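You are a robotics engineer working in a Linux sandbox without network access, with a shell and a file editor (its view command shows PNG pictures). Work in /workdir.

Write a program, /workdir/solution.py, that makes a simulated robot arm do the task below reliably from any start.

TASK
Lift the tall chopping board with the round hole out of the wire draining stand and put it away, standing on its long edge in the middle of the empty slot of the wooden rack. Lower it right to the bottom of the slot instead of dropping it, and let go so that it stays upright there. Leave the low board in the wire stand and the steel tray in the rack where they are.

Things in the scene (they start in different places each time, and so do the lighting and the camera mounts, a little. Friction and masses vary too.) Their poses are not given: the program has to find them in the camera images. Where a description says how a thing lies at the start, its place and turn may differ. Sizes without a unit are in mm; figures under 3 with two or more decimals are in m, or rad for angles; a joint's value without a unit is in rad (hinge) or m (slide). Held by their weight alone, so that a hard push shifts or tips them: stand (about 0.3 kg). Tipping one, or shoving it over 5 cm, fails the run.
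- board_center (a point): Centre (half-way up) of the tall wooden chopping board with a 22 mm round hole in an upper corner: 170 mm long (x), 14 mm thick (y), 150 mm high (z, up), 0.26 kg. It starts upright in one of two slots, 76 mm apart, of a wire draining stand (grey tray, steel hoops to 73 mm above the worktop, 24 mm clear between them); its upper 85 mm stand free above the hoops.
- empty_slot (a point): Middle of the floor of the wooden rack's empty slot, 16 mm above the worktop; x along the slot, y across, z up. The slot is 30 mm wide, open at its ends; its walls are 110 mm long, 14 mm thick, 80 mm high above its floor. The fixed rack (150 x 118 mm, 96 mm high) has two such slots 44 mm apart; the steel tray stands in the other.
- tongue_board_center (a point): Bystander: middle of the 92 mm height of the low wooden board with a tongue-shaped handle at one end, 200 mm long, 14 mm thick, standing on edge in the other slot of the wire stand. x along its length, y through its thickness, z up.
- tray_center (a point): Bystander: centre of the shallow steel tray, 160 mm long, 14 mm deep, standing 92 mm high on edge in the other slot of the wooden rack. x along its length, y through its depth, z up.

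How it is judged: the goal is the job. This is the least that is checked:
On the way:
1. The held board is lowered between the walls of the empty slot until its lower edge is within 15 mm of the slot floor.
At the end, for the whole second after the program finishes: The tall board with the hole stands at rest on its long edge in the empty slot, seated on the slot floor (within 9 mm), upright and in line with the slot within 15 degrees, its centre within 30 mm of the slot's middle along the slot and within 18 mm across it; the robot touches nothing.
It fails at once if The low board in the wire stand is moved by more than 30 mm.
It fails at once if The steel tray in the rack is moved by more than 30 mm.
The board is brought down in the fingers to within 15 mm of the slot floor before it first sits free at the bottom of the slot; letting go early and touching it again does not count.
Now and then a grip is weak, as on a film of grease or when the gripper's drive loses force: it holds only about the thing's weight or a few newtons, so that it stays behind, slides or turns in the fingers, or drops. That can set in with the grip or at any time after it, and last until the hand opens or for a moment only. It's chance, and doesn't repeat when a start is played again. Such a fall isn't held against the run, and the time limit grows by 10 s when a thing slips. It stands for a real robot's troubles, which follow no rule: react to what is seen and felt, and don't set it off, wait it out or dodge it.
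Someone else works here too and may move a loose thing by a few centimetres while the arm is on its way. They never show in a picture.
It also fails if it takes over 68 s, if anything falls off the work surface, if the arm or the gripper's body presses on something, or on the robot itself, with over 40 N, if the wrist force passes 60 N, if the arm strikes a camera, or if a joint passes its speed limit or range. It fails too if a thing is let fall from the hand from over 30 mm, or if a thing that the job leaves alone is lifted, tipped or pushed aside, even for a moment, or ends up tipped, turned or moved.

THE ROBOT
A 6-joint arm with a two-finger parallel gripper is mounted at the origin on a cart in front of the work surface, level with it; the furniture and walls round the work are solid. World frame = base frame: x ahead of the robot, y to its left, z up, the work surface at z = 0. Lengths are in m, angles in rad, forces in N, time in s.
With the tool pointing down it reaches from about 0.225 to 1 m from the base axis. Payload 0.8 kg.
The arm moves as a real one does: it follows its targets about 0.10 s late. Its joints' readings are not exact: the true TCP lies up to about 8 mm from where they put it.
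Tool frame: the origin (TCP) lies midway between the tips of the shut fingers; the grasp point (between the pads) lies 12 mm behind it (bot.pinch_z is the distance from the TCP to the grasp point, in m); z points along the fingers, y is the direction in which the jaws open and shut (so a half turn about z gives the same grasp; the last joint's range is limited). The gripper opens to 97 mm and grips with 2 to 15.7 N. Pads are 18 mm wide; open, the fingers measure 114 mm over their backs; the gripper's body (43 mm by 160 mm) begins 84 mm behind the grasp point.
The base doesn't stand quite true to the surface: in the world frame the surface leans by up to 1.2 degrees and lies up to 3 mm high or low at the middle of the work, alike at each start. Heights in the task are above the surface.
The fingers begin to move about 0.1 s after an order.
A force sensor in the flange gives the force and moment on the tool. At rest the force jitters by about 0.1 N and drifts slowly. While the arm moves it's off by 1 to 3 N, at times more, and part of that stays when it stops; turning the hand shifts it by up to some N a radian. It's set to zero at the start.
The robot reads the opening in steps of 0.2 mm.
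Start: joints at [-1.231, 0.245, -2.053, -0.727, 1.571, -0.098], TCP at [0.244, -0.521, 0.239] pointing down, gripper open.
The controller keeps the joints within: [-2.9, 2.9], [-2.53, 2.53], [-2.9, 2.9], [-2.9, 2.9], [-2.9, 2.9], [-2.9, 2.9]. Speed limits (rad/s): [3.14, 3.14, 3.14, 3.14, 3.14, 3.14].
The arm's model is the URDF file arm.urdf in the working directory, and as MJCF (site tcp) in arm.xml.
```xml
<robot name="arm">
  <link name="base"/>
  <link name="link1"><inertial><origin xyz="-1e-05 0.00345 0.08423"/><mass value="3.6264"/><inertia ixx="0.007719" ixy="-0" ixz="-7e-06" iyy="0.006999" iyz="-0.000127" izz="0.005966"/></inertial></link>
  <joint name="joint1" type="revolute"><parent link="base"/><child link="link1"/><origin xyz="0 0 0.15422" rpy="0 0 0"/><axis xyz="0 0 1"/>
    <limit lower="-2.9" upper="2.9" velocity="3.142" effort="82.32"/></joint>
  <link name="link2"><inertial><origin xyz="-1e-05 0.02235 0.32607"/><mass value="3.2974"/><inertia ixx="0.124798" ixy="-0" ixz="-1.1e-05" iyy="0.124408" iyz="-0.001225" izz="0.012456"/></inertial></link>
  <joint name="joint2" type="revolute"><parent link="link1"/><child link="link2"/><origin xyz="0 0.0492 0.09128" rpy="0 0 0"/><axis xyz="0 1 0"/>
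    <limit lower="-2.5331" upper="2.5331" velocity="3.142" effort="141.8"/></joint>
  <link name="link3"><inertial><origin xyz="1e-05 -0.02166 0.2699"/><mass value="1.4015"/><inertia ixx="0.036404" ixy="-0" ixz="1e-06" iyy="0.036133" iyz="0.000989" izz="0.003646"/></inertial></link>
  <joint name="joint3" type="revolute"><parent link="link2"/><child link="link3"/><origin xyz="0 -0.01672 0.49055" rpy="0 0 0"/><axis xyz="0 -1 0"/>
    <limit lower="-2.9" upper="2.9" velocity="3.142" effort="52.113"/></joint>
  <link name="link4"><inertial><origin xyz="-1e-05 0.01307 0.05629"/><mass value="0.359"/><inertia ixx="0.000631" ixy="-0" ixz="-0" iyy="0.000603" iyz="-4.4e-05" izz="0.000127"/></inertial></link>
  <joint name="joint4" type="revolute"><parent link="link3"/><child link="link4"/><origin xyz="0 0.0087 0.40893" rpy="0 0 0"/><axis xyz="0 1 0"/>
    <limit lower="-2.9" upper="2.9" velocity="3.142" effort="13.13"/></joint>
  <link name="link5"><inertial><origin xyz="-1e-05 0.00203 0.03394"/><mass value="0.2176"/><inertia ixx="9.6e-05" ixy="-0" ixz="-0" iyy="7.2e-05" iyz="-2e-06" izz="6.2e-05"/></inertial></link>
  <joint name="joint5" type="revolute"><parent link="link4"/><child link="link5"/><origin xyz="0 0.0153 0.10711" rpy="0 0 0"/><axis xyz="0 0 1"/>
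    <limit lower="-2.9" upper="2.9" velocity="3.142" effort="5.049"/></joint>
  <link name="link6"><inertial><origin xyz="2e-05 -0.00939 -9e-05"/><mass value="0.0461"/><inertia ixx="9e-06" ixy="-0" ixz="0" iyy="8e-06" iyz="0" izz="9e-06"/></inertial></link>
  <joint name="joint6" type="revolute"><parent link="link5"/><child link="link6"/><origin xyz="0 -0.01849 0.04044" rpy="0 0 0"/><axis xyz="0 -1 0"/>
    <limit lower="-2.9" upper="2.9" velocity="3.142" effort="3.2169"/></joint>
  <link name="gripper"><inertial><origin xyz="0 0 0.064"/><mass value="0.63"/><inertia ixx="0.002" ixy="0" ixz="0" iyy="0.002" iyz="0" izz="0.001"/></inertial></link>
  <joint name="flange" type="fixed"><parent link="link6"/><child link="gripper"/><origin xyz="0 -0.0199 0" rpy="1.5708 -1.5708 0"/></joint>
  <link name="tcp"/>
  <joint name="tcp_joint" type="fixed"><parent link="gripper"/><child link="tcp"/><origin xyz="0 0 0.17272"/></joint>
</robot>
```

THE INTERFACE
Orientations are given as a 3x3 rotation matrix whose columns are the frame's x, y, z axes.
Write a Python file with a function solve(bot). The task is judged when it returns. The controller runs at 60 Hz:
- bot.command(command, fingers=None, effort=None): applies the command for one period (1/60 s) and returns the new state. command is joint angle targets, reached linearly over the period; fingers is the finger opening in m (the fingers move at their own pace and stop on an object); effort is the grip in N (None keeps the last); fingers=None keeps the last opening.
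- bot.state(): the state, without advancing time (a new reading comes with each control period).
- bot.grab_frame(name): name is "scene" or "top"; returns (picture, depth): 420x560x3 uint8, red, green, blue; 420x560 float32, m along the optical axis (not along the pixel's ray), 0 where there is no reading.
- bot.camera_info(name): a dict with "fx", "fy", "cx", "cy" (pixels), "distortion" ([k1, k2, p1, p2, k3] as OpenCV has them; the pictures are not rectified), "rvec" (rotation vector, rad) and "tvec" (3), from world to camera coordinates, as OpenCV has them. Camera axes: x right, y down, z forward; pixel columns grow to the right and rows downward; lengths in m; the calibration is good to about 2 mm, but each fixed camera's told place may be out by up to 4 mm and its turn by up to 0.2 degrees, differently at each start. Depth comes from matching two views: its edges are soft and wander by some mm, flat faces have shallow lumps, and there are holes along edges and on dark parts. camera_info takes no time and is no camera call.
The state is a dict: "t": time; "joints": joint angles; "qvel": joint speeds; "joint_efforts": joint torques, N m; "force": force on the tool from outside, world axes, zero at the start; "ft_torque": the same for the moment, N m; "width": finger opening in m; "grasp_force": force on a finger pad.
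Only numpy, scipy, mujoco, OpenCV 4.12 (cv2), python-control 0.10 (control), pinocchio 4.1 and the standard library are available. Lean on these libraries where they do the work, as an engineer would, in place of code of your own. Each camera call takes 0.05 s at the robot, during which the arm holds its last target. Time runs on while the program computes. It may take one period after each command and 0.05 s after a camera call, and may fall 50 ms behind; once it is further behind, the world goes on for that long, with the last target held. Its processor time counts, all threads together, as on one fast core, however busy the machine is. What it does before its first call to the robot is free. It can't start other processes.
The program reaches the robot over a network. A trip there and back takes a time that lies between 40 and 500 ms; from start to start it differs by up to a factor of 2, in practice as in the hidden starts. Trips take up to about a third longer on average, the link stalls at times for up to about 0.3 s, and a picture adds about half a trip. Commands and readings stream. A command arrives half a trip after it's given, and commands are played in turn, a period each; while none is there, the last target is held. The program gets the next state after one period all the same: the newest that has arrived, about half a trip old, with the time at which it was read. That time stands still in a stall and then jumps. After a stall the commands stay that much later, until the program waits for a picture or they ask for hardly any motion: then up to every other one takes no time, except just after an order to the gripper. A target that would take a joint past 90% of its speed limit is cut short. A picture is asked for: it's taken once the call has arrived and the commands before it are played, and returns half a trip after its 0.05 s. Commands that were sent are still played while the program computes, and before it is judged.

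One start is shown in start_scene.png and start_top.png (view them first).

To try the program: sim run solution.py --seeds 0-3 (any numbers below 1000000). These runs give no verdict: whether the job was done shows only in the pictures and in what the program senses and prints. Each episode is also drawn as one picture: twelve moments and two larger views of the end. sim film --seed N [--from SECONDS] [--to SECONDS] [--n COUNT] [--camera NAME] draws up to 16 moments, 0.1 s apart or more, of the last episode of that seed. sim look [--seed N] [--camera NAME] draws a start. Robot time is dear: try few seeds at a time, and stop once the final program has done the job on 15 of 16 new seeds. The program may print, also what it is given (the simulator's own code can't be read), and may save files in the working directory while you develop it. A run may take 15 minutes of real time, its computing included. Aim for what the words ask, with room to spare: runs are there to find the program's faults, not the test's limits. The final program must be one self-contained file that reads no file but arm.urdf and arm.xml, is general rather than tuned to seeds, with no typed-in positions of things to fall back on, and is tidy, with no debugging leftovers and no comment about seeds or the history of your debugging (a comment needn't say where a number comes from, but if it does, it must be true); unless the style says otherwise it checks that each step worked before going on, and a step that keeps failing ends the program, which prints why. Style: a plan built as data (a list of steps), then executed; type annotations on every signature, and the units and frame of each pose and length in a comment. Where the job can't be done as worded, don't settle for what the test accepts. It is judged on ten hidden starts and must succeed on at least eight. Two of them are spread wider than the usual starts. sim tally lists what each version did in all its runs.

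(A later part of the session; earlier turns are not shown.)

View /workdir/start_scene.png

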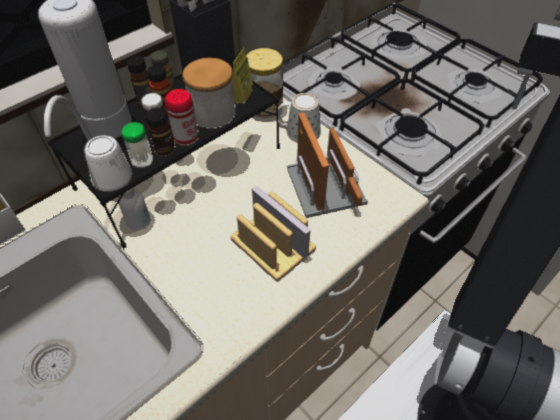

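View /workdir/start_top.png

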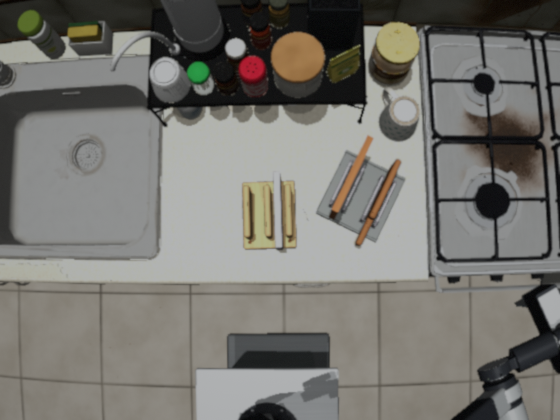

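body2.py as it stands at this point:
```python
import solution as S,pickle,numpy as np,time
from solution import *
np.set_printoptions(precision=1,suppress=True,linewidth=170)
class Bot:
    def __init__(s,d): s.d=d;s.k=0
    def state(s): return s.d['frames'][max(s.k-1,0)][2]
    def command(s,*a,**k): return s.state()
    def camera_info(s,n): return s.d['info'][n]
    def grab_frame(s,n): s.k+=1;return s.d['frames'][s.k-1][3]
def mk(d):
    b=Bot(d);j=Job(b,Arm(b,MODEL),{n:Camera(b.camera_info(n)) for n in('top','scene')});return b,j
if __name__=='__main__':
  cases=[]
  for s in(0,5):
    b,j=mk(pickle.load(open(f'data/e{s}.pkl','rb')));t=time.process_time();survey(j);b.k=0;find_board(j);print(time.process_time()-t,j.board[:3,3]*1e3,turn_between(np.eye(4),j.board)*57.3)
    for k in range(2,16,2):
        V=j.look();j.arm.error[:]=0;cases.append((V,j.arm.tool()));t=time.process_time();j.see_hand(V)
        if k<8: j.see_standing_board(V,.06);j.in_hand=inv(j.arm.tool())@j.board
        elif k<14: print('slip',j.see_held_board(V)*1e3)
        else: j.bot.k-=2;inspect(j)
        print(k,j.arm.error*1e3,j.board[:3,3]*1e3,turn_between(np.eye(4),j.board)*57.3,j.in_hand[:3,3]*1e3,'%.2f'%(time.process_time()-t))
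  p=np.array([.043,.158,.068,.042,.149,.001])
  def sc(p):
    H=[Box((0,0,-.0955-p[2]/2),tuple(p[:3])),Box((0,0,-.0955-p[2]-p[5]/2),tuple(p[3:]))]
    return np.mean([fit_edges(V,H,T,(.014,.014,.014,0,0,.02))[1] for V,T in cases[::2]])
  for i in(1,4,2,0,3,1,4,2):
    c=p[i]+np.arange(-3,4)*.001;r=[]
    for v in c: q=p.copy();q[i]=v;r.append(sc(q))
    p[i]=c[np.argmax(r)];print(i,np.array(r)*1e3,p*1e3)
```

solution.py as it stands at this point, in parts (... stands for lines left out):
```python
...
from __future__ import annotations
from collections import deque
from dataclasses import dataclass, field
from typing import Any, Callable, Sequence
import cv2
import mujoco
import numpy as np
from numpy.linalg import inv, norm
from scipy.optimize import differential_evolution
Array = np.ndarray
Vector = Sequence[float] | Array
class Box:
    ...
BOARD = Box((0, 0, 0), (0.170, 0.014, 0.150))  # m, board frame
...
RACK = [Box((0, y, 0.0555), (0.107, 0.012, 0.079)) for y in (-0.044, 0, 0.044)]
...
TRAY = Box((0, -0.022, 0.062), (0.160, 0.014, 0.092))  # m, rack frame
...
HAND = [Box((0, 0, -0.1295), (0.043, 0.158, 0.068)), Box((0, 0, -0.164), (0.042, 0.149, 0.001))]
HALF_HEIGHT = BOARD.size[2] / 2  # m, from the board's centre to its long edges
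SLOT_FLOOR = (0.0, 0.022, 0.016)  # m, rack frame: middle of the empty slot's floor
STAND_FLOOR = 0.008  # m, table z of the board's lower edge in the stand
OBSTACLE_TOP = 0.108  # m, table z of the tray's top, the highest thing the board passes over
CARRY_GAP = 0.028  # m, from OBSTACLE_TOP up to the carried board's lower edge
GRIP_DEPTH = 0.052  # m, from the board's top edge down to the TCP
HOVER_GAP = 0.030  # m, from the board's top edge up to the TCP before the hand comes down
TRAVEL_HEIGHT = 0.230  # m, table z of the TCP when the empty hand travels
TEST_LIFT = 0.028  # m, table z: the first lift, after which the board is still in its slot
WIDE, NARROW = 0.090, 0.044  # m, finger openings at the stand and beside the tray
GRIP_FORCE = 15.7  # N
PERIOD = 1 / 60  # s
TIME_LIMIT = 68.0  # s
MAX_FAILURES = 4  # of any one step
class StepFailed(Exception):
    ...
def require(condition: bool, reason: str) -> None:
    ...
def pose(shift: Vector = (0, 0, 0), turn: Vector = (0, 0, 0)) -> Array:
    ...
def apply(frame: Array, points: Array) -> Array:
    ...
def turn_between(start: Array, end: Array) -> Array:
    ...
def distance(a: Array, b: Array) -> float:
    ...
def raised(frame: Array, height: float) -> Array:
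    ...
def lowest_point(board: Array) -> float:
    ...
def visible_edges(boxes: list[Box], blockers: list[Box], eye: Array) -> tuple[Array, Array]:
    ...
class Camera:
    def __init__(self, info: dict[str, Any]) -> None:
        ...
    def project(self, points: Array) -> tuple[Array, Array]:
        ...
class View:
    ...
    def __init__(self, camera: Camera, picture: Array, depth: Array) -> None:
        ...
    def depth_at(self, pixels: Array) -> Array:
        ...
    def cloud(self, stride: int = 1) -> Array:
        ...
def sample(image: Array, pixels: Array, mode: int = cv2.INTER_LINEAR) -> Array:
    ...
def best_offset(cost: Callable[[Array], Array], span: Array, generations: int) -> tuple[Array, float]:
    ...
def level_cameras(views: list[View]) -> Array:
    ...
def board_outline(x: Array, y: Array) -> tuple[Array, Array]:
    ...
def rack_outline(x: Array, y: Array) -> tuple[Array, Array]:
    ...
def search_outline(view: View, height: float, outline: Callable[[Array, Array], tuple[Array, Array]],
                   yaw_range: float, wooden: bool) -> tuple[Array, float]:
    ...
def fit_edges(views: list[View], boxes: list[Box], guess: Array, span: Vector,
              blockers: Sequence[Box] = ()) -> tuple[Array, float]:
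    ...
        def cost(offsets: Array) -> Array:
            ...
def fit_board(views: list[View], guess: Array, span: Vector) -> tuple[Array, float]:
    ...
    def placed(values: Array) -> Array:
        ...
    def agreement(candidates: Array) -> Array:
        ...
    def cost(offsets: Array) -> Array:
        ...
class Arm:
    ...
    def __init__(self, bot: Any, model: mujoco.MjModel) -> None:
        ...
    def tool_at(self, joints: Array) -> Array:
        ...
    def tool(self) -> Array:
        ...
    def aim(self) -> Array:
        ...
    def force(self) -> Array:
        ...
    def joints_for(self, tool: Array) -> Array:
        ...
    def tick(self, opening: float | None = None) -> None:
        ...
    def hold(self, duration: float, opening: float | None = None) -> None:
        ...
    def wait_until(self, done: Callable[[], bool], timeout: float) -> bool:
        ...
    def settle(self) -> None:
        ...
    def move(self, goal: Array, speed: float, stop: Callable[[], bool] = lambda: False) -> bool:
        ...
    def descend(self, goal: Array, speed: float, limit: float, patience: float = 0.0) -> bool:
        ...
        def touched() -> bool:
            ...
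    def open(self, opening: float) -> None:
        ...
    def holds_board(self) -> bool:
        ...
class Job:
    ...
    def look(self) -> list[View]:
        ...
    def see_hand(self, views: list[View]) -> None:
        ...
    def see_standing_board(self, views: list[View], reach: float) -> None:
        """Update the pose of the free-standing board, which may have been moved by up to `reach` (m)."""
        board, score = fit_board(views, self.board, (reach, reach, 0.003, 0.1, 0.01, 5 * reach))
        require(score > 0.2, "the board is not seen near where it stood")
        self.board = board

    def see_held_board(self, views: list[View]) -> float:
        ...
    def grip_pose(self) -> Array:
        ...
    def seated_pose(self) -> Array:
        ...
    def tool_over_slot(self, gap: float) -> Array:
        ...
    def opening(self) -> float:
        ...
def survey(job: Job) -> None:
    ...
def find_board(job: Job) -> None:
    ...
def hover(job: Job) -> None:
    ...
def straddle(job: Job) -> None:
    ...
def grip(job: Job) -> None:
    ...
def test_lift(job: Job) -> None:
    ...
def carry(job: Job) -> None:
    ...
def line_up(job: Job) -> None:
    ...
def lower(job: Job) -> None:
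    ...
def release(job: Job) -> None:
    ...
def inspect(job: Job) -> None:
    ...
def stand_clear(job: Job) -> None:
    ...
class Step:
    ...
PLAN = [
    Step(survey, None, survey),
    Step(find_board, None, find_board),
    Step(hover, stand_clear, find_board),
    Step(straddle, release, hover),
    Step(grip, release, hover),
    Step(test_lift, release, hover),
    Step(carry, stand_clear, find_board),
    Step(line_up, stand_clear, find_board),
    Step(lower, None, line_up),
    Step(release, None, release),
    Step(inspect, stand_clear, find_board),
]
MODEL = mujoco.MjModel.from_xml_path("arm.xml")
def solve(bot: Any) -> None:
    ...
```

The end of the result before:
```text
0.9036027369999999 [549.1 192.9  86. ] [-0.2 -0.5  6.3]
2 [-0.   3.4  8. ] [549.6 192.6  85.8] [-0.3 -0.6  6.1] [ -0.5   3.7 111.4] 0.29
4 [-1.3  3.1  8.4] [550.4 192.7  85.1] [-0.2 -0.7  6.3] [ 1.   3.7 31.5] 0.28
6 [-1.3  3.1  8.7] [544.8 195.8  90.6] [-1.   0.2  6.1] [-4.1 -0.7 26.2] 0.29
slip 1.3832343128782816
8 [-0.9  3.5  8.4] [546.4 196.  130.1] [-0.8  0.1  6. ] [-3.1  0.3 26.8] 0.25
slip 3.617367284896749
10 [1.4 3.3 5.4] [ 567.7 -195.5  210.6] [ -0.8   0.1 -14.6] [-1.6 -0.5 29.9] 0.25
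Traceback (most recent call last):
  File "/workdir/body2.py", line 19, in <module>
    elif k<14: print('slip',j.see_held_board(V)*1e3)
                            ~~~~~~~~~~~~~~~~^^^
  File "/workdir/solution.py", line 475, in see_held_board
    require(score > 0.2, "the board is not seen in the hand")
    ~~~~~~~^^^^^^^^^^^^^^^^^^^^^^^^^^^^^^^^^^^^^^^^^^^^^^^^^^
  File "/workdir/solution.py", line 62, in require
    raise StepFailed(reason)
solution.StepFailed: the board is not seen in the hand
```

```bash
cd /workdir; sed -i 's/(reach, reach, 0.003, 0.1, 0.01, 5 \* reach)/(reach, reach, 0, 0.1, 0, 5 * reach)/' solution.py
python3 - <<'E'
s=open('body2.py').read()
s=s.replace("if __name__","""_fb=S.fit_board;tiles=[]
def overlay(V,boxes,T):
    for v in V:
        im=cv2.resize(v.rgb[...,::-1],None,fx=3,fy=3,interpolation=cv2.INTER_CUBIC)
        p,_=visible_edges(boxes,[],apply(inv(T),v.camera.pose[:3,3]))
        for u in v.camera.project(apply(T,p))[0]: cv2.circle(im,tuple(np.round((u+.5)*3-.5).astype(int)),1,(0,255,0),-1)
        u=v.camera.project(apply(T,np.array(boxes[0].centre,float)))[0]*3;tiles.append(cv2.getRectSubPix(im,(360,360),(float(int(u[0])),float(int(u[1])))))
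def save(n):
    while len(tiles)%6: tiles.append(tiles[0]*0)
    cv2.imwrite(n,np.vstack([np.hstack(tiles[i:i+6]) for i in range(0,len(tiles),6)]))
_vi=View.__init__
def vi(s,c,p,d): _vi(s,c,p,d);s.rgb=p
View.__init__=vi
def fb(V,g,sp):
    r=_fb(V,g,sp);print('   score %.2f'%r[1]);overlay(V,[BOARD],r[0]);return r[0],1
S.fit_board=fb
if __name__""").replace("  p=np.array([.043","  save('pics/ov.png')\n  p=np.array([.043")
open('body2.py','w').write(s)
E
OMP_NUM_THREADS=1 OPENBLAS_NUM_THREADS=1 python3 body2.py
```

View /workdir/pics/ov.png

```text
   score 1.03
0.845602506 [549.1 192.9  86. ] [-0.2 -0.5  6.3]
   score 0.66
2 [-0.   3.4  8. ] [549.2 192.9  86. ] [-0.3 -0.5  6.2] [ -0.9   3.4 111.3] 0.22
   score 0.51
4 [-1.3  3.1  8.4] [549.3 192.9  86. ] [-0.2 -0.5  6.4] [-0.1  3.4 30.6] 0.23
   score 0.31
6 [-1.3  3.1  8.7] [548.8 195.3  86. ] [-0.8 -0.5  6.6] [-0.2  0.3 30.8] 0.22
   score 0.63
slip 5.103489524786815
8 [-0.9  3.5  8.4] [547.1 196.  130.6] [-0.7 -0.5  6.2] [-2.4  0.4 26.3] 0.26
   score 0.55
slip 3.490360988785534
10 [1.4 3.3 5.4] [ 567.7 -195.9  210.9] [ -0.7  -0.3 -14.6] [-1.5 -0.2 29.6] 0.24
   score 0.00
slip 16.554526474006444
12 [0.6 3.9 5.1] [ 566.1 -192.9  100.9] [ -1.   -0.1 -15.1] [-11.2  -3.6  19.9] 0.25
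   score 0.26
The board stands in the slot: 9 mm along, 5 mm across, -2 mm up, 6 deg off.
14 [1.5 3.6 6. ] [ 578.6 -196.7   88.6] [ -1.9  -1.2 -19.4] [-11.2  -3.6  19.9] 0.28
   score 1.05
0.806287717 [ 488.4 -169.9   84.7] [-1.2 -0.  -6.3]
   score 0.59
2 [2.4 5.1 9.6] [ 488.3 -170.3   84.7] [-1.  -0.  -6.4] [ -1.4   5.8 114.3] 0.21
   score 0.49
4 [2.  5.6 9.6] [ 488.8 -170.3   84.7] [-0.7 -0.  -6.5] [-0.7  6.  33.1] 0.23
   score 0.30
6 [ 1.6  5.4 10.1] [ 489.1 -165.3   84.6] [-1.1 -0.  -6.3] [-0.2  0.6 33. ] 0.22
   score 0.37
slip 6.239247572378567
8 [2.3 5.1 9.3] [ 487.6 -162.   129.5] [-1.1 -0.4 -7.3] [-3.6 -2.1 28.3] 0.24
   score 0.58
slip 2.023785797875461
10 [2.8 3.8 8.7] [441.2  60.2 217. ] [-1.1  0.  -7.1] [-4.  -0.4 26.8] 0.24
   score 0.28
slip 8.005630551750363
12 [1.6 3.9 9.7] [444.2  60.7  98.9] [-0.9  0.1 -6.9] [-8.2 -0.1 23.1] 0.24
   score 0.48
Traceback (most recent call last):
  File "/workdir/body2.py", line 36, in <module>
    else: j.bot.k-=2;inspect(j)
                     ~~~~~~~^^^
  File "/workdir/solution.py", line 618, in inspect
    require(score > 0.15 and abs(along) < 0.02 and abs(across) < 0.015 and abs(up) < 0.008 and tilt < 13,
    ~~~~~~~^^^^^^^^^^^^^^^^^^^^^^^^^^^^^^^^^^^^^^^^^^^^^^^^^^^^^^^^^^^^^^^^^^^^^^^^^^^^^^^^^^^^^^^^^^^^^^
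  File "/workdir/solution.py", line 62, in require
    raise StepFailed(reason)
solution.StepFailed: the board is not properly in the slot: 1 mm along, 18 mm across, 1 mm up, 11 deg off
```

```text
The path /workdir/pics/ov.png does not exist. Please provide a valid path.
```

```bash
cd /workdir; python3 - <<'E'
s=open('body2.py').read()
s=s.replace("S.fit_board=fb","S.fit_board=fb\nS.require=lambda c,r: c or print('REQ',r)")
s=s.replace("        if k<8:","        if k in(2,14): overlay(V,[Box((0,y*(j.arm.state['width']/2+.00425),-.045),(.018,.0085,.09)) for y in(-1,1)]+HAND,j.arm.tool())\n        if k<8:")
open('body2.py','w').write(s)
E
OMP_NUM_THREADS=1 OPENBLAS_NUM_THREADS=1 python3 body2.py | tail -9
```

View /workdir/pics/ov.png

```text
14 [2.6 3.8 9. ] [445.6  73.1  91.6] [11.   0.6 -6. ] [-8.2 -0.1 23.1] 0.31
1 [368.4 371.9 373.2 373.5 370.  365.1 360.8] [ 43. 158.  68.  42. 149.   1.]
4 [366.7 370.4 372.4 373.5 372.1 369.1 364.4] [ 43. 158.  68.  42. 149.   1.]
2 [366.5 371.1 372.7 373.5 371.1 365.4 362. ] [ 43. 158.  68.  42. 149.   1.]
0 [369.1 369.1 381.8 373.5 363.3 353.  341.6] [ 42. 158.  68.  42. 149.   1.]
3 [363.7 369.4 375.2 381.8 365.9 360.  353.3] [ 42. 158.  68.  42. 149.   1.]
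1 [375.9 380.3 382.5 381.8 378.4 374.7 369.1] [ 42. 157.  68.  42. 149.   1.]
4 [375.7 379.8 382.8 382.5 381.2 377.4 373. ] [ 42. 157.  68.  42. 148.   1.]
2 [373.3 378.2 381.5 382.8 381.  376.1 371.4] [ 42. 157.  68.  42. 148.   1.]
```

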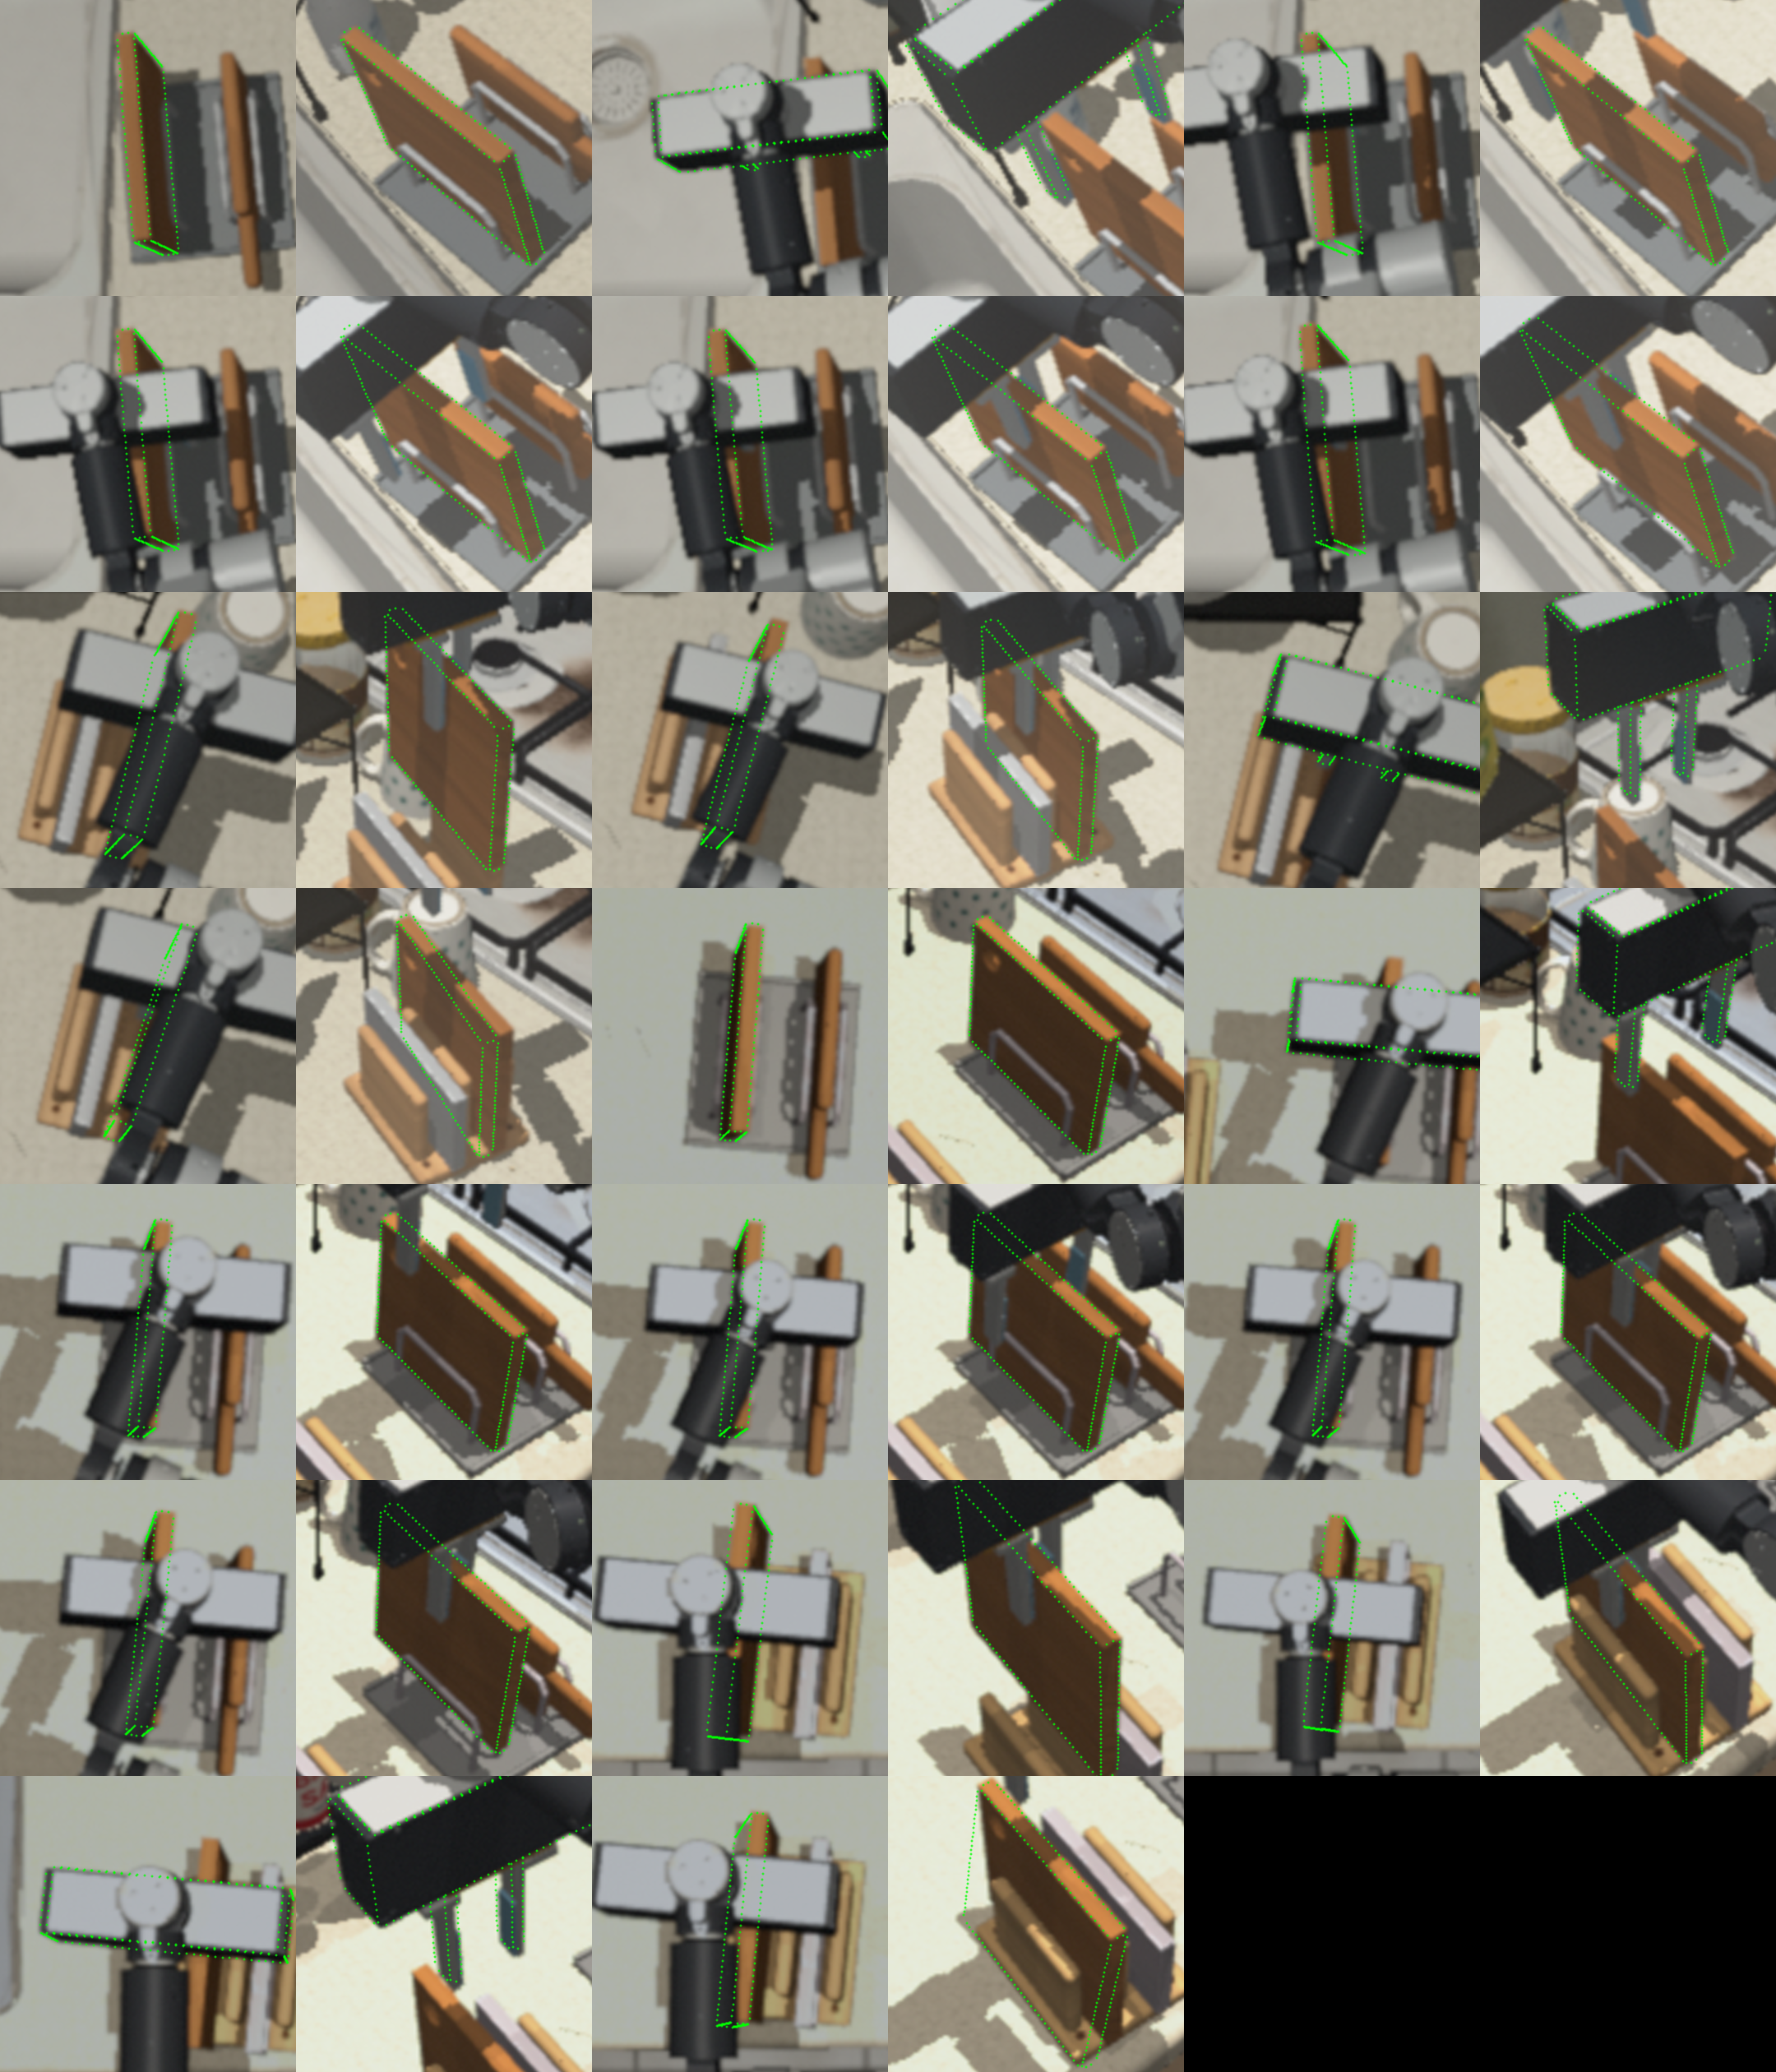

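```bash
cd /workdir; cat > chk.py <<'E'
from body2 import *
import body2
out=[]
for s in(0,5):
    d=pickle.load(open(f'data/e{s}.pkl','rb'));b,j=mk(d);survey(j);b.k=0;find_board(j);b.k=0;V=j.look()
    g=j.board.copy();g[2,3]=.083;print('per-cam',[fit_edges([v],[BOARD],g,(.005,.005,0,0,0,.03))[0][:3,3]*1e3 for v in V],[fit_edges([v],[BOARD],g,(.01,.01,.01,0,0,.03))[0][:3,3]*1e3 for v in V])
    L=d['log'];i=[k for k,l in enumerate(L) if l[2]['force'][2]>3 and l[2]['t']>22][0]
    print('touch z',j.arm.tool_at(L[i-1][2]['joints'])[2,3]*1e3,'grip z',j.arm.tool_at(d['frames'][6][2]['joints'])[2,3]*1e3,'hover',j.arm.tool_at(d['frames'][10][2]['joints'])[2,3]*1e3)
    b.k=4;V=j.look();j.see_hand(V);j.see_standing_board(V,.02);V=j.look();j.see_standing_board(V,.02);j.in_hand=inv(j.arm.tool())@j.board
    b.k=10;V=j.look();j.see_hand(V);P=j.arm.tool()@j.in_hand;j.see_held_board(V);print(P[:3,3]*1e3,j.board[:3,3]*1e3)
    for v in V:
        im=cv2.resize(v.rgb[...,::-1],None,fx=8,fy=8,interpolation=cv2.INTER_CUBIC)
        for T,c in((P,(255,0,0)),(j.board,(0,255,0))):
            p,_=visible_edges([BOARD],[],apply(inv(T),v.camera.pose[:3,3]))
            for u in v.camera.project(apply(T,p))[0]: cv2.circle(im,tuple(np.round((u+.5)*8-.5).astype(int)),2,c,-1)
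        u=v.camera.project(T[:3,3])[0]*8;out.append(cv2.getRectSubPix(im,(800,900),(float(int(u[0])),float(int(u[1])))))
cv2.imwrite('pics/z.png',np.vstack([np.hstack(out[:2]),np.hstack(out[2:])]))
E
python3 chk.py
```

View /workdir/pics/z.png

```text
   score 1.03
per-cam [array([549.4, 193.5,  83. ]), array([551. , 192.2,  83. ])] [array([551. , 195.5,  71.1]), array([556.2, 190.4,  75.4])]
touch z 118.42689629008304 grip z 108.11173304593868 hover 235.1439033449829
   score 0.49
   score 0.32
   score 0.36
[ 568.9 -196.5  209.8] [ 555.6 -191.8  211.5]
   score 1.05
per-cam [array([ 486.8, -170. ,   83. ]), array([ 489.3, -171.5,   83. ])] [array([ 487.9, -170.8,   71.9]), array([ 492.6, -175.1,   77.7])]
touch z 115.42924769847875 grip z 107.48825616542106 hover 235.25932714356279
   score 0.49
   score 0.30
   score 0.57
[444.1  58.6 212. ] [442.2  59.8 216.3]
```

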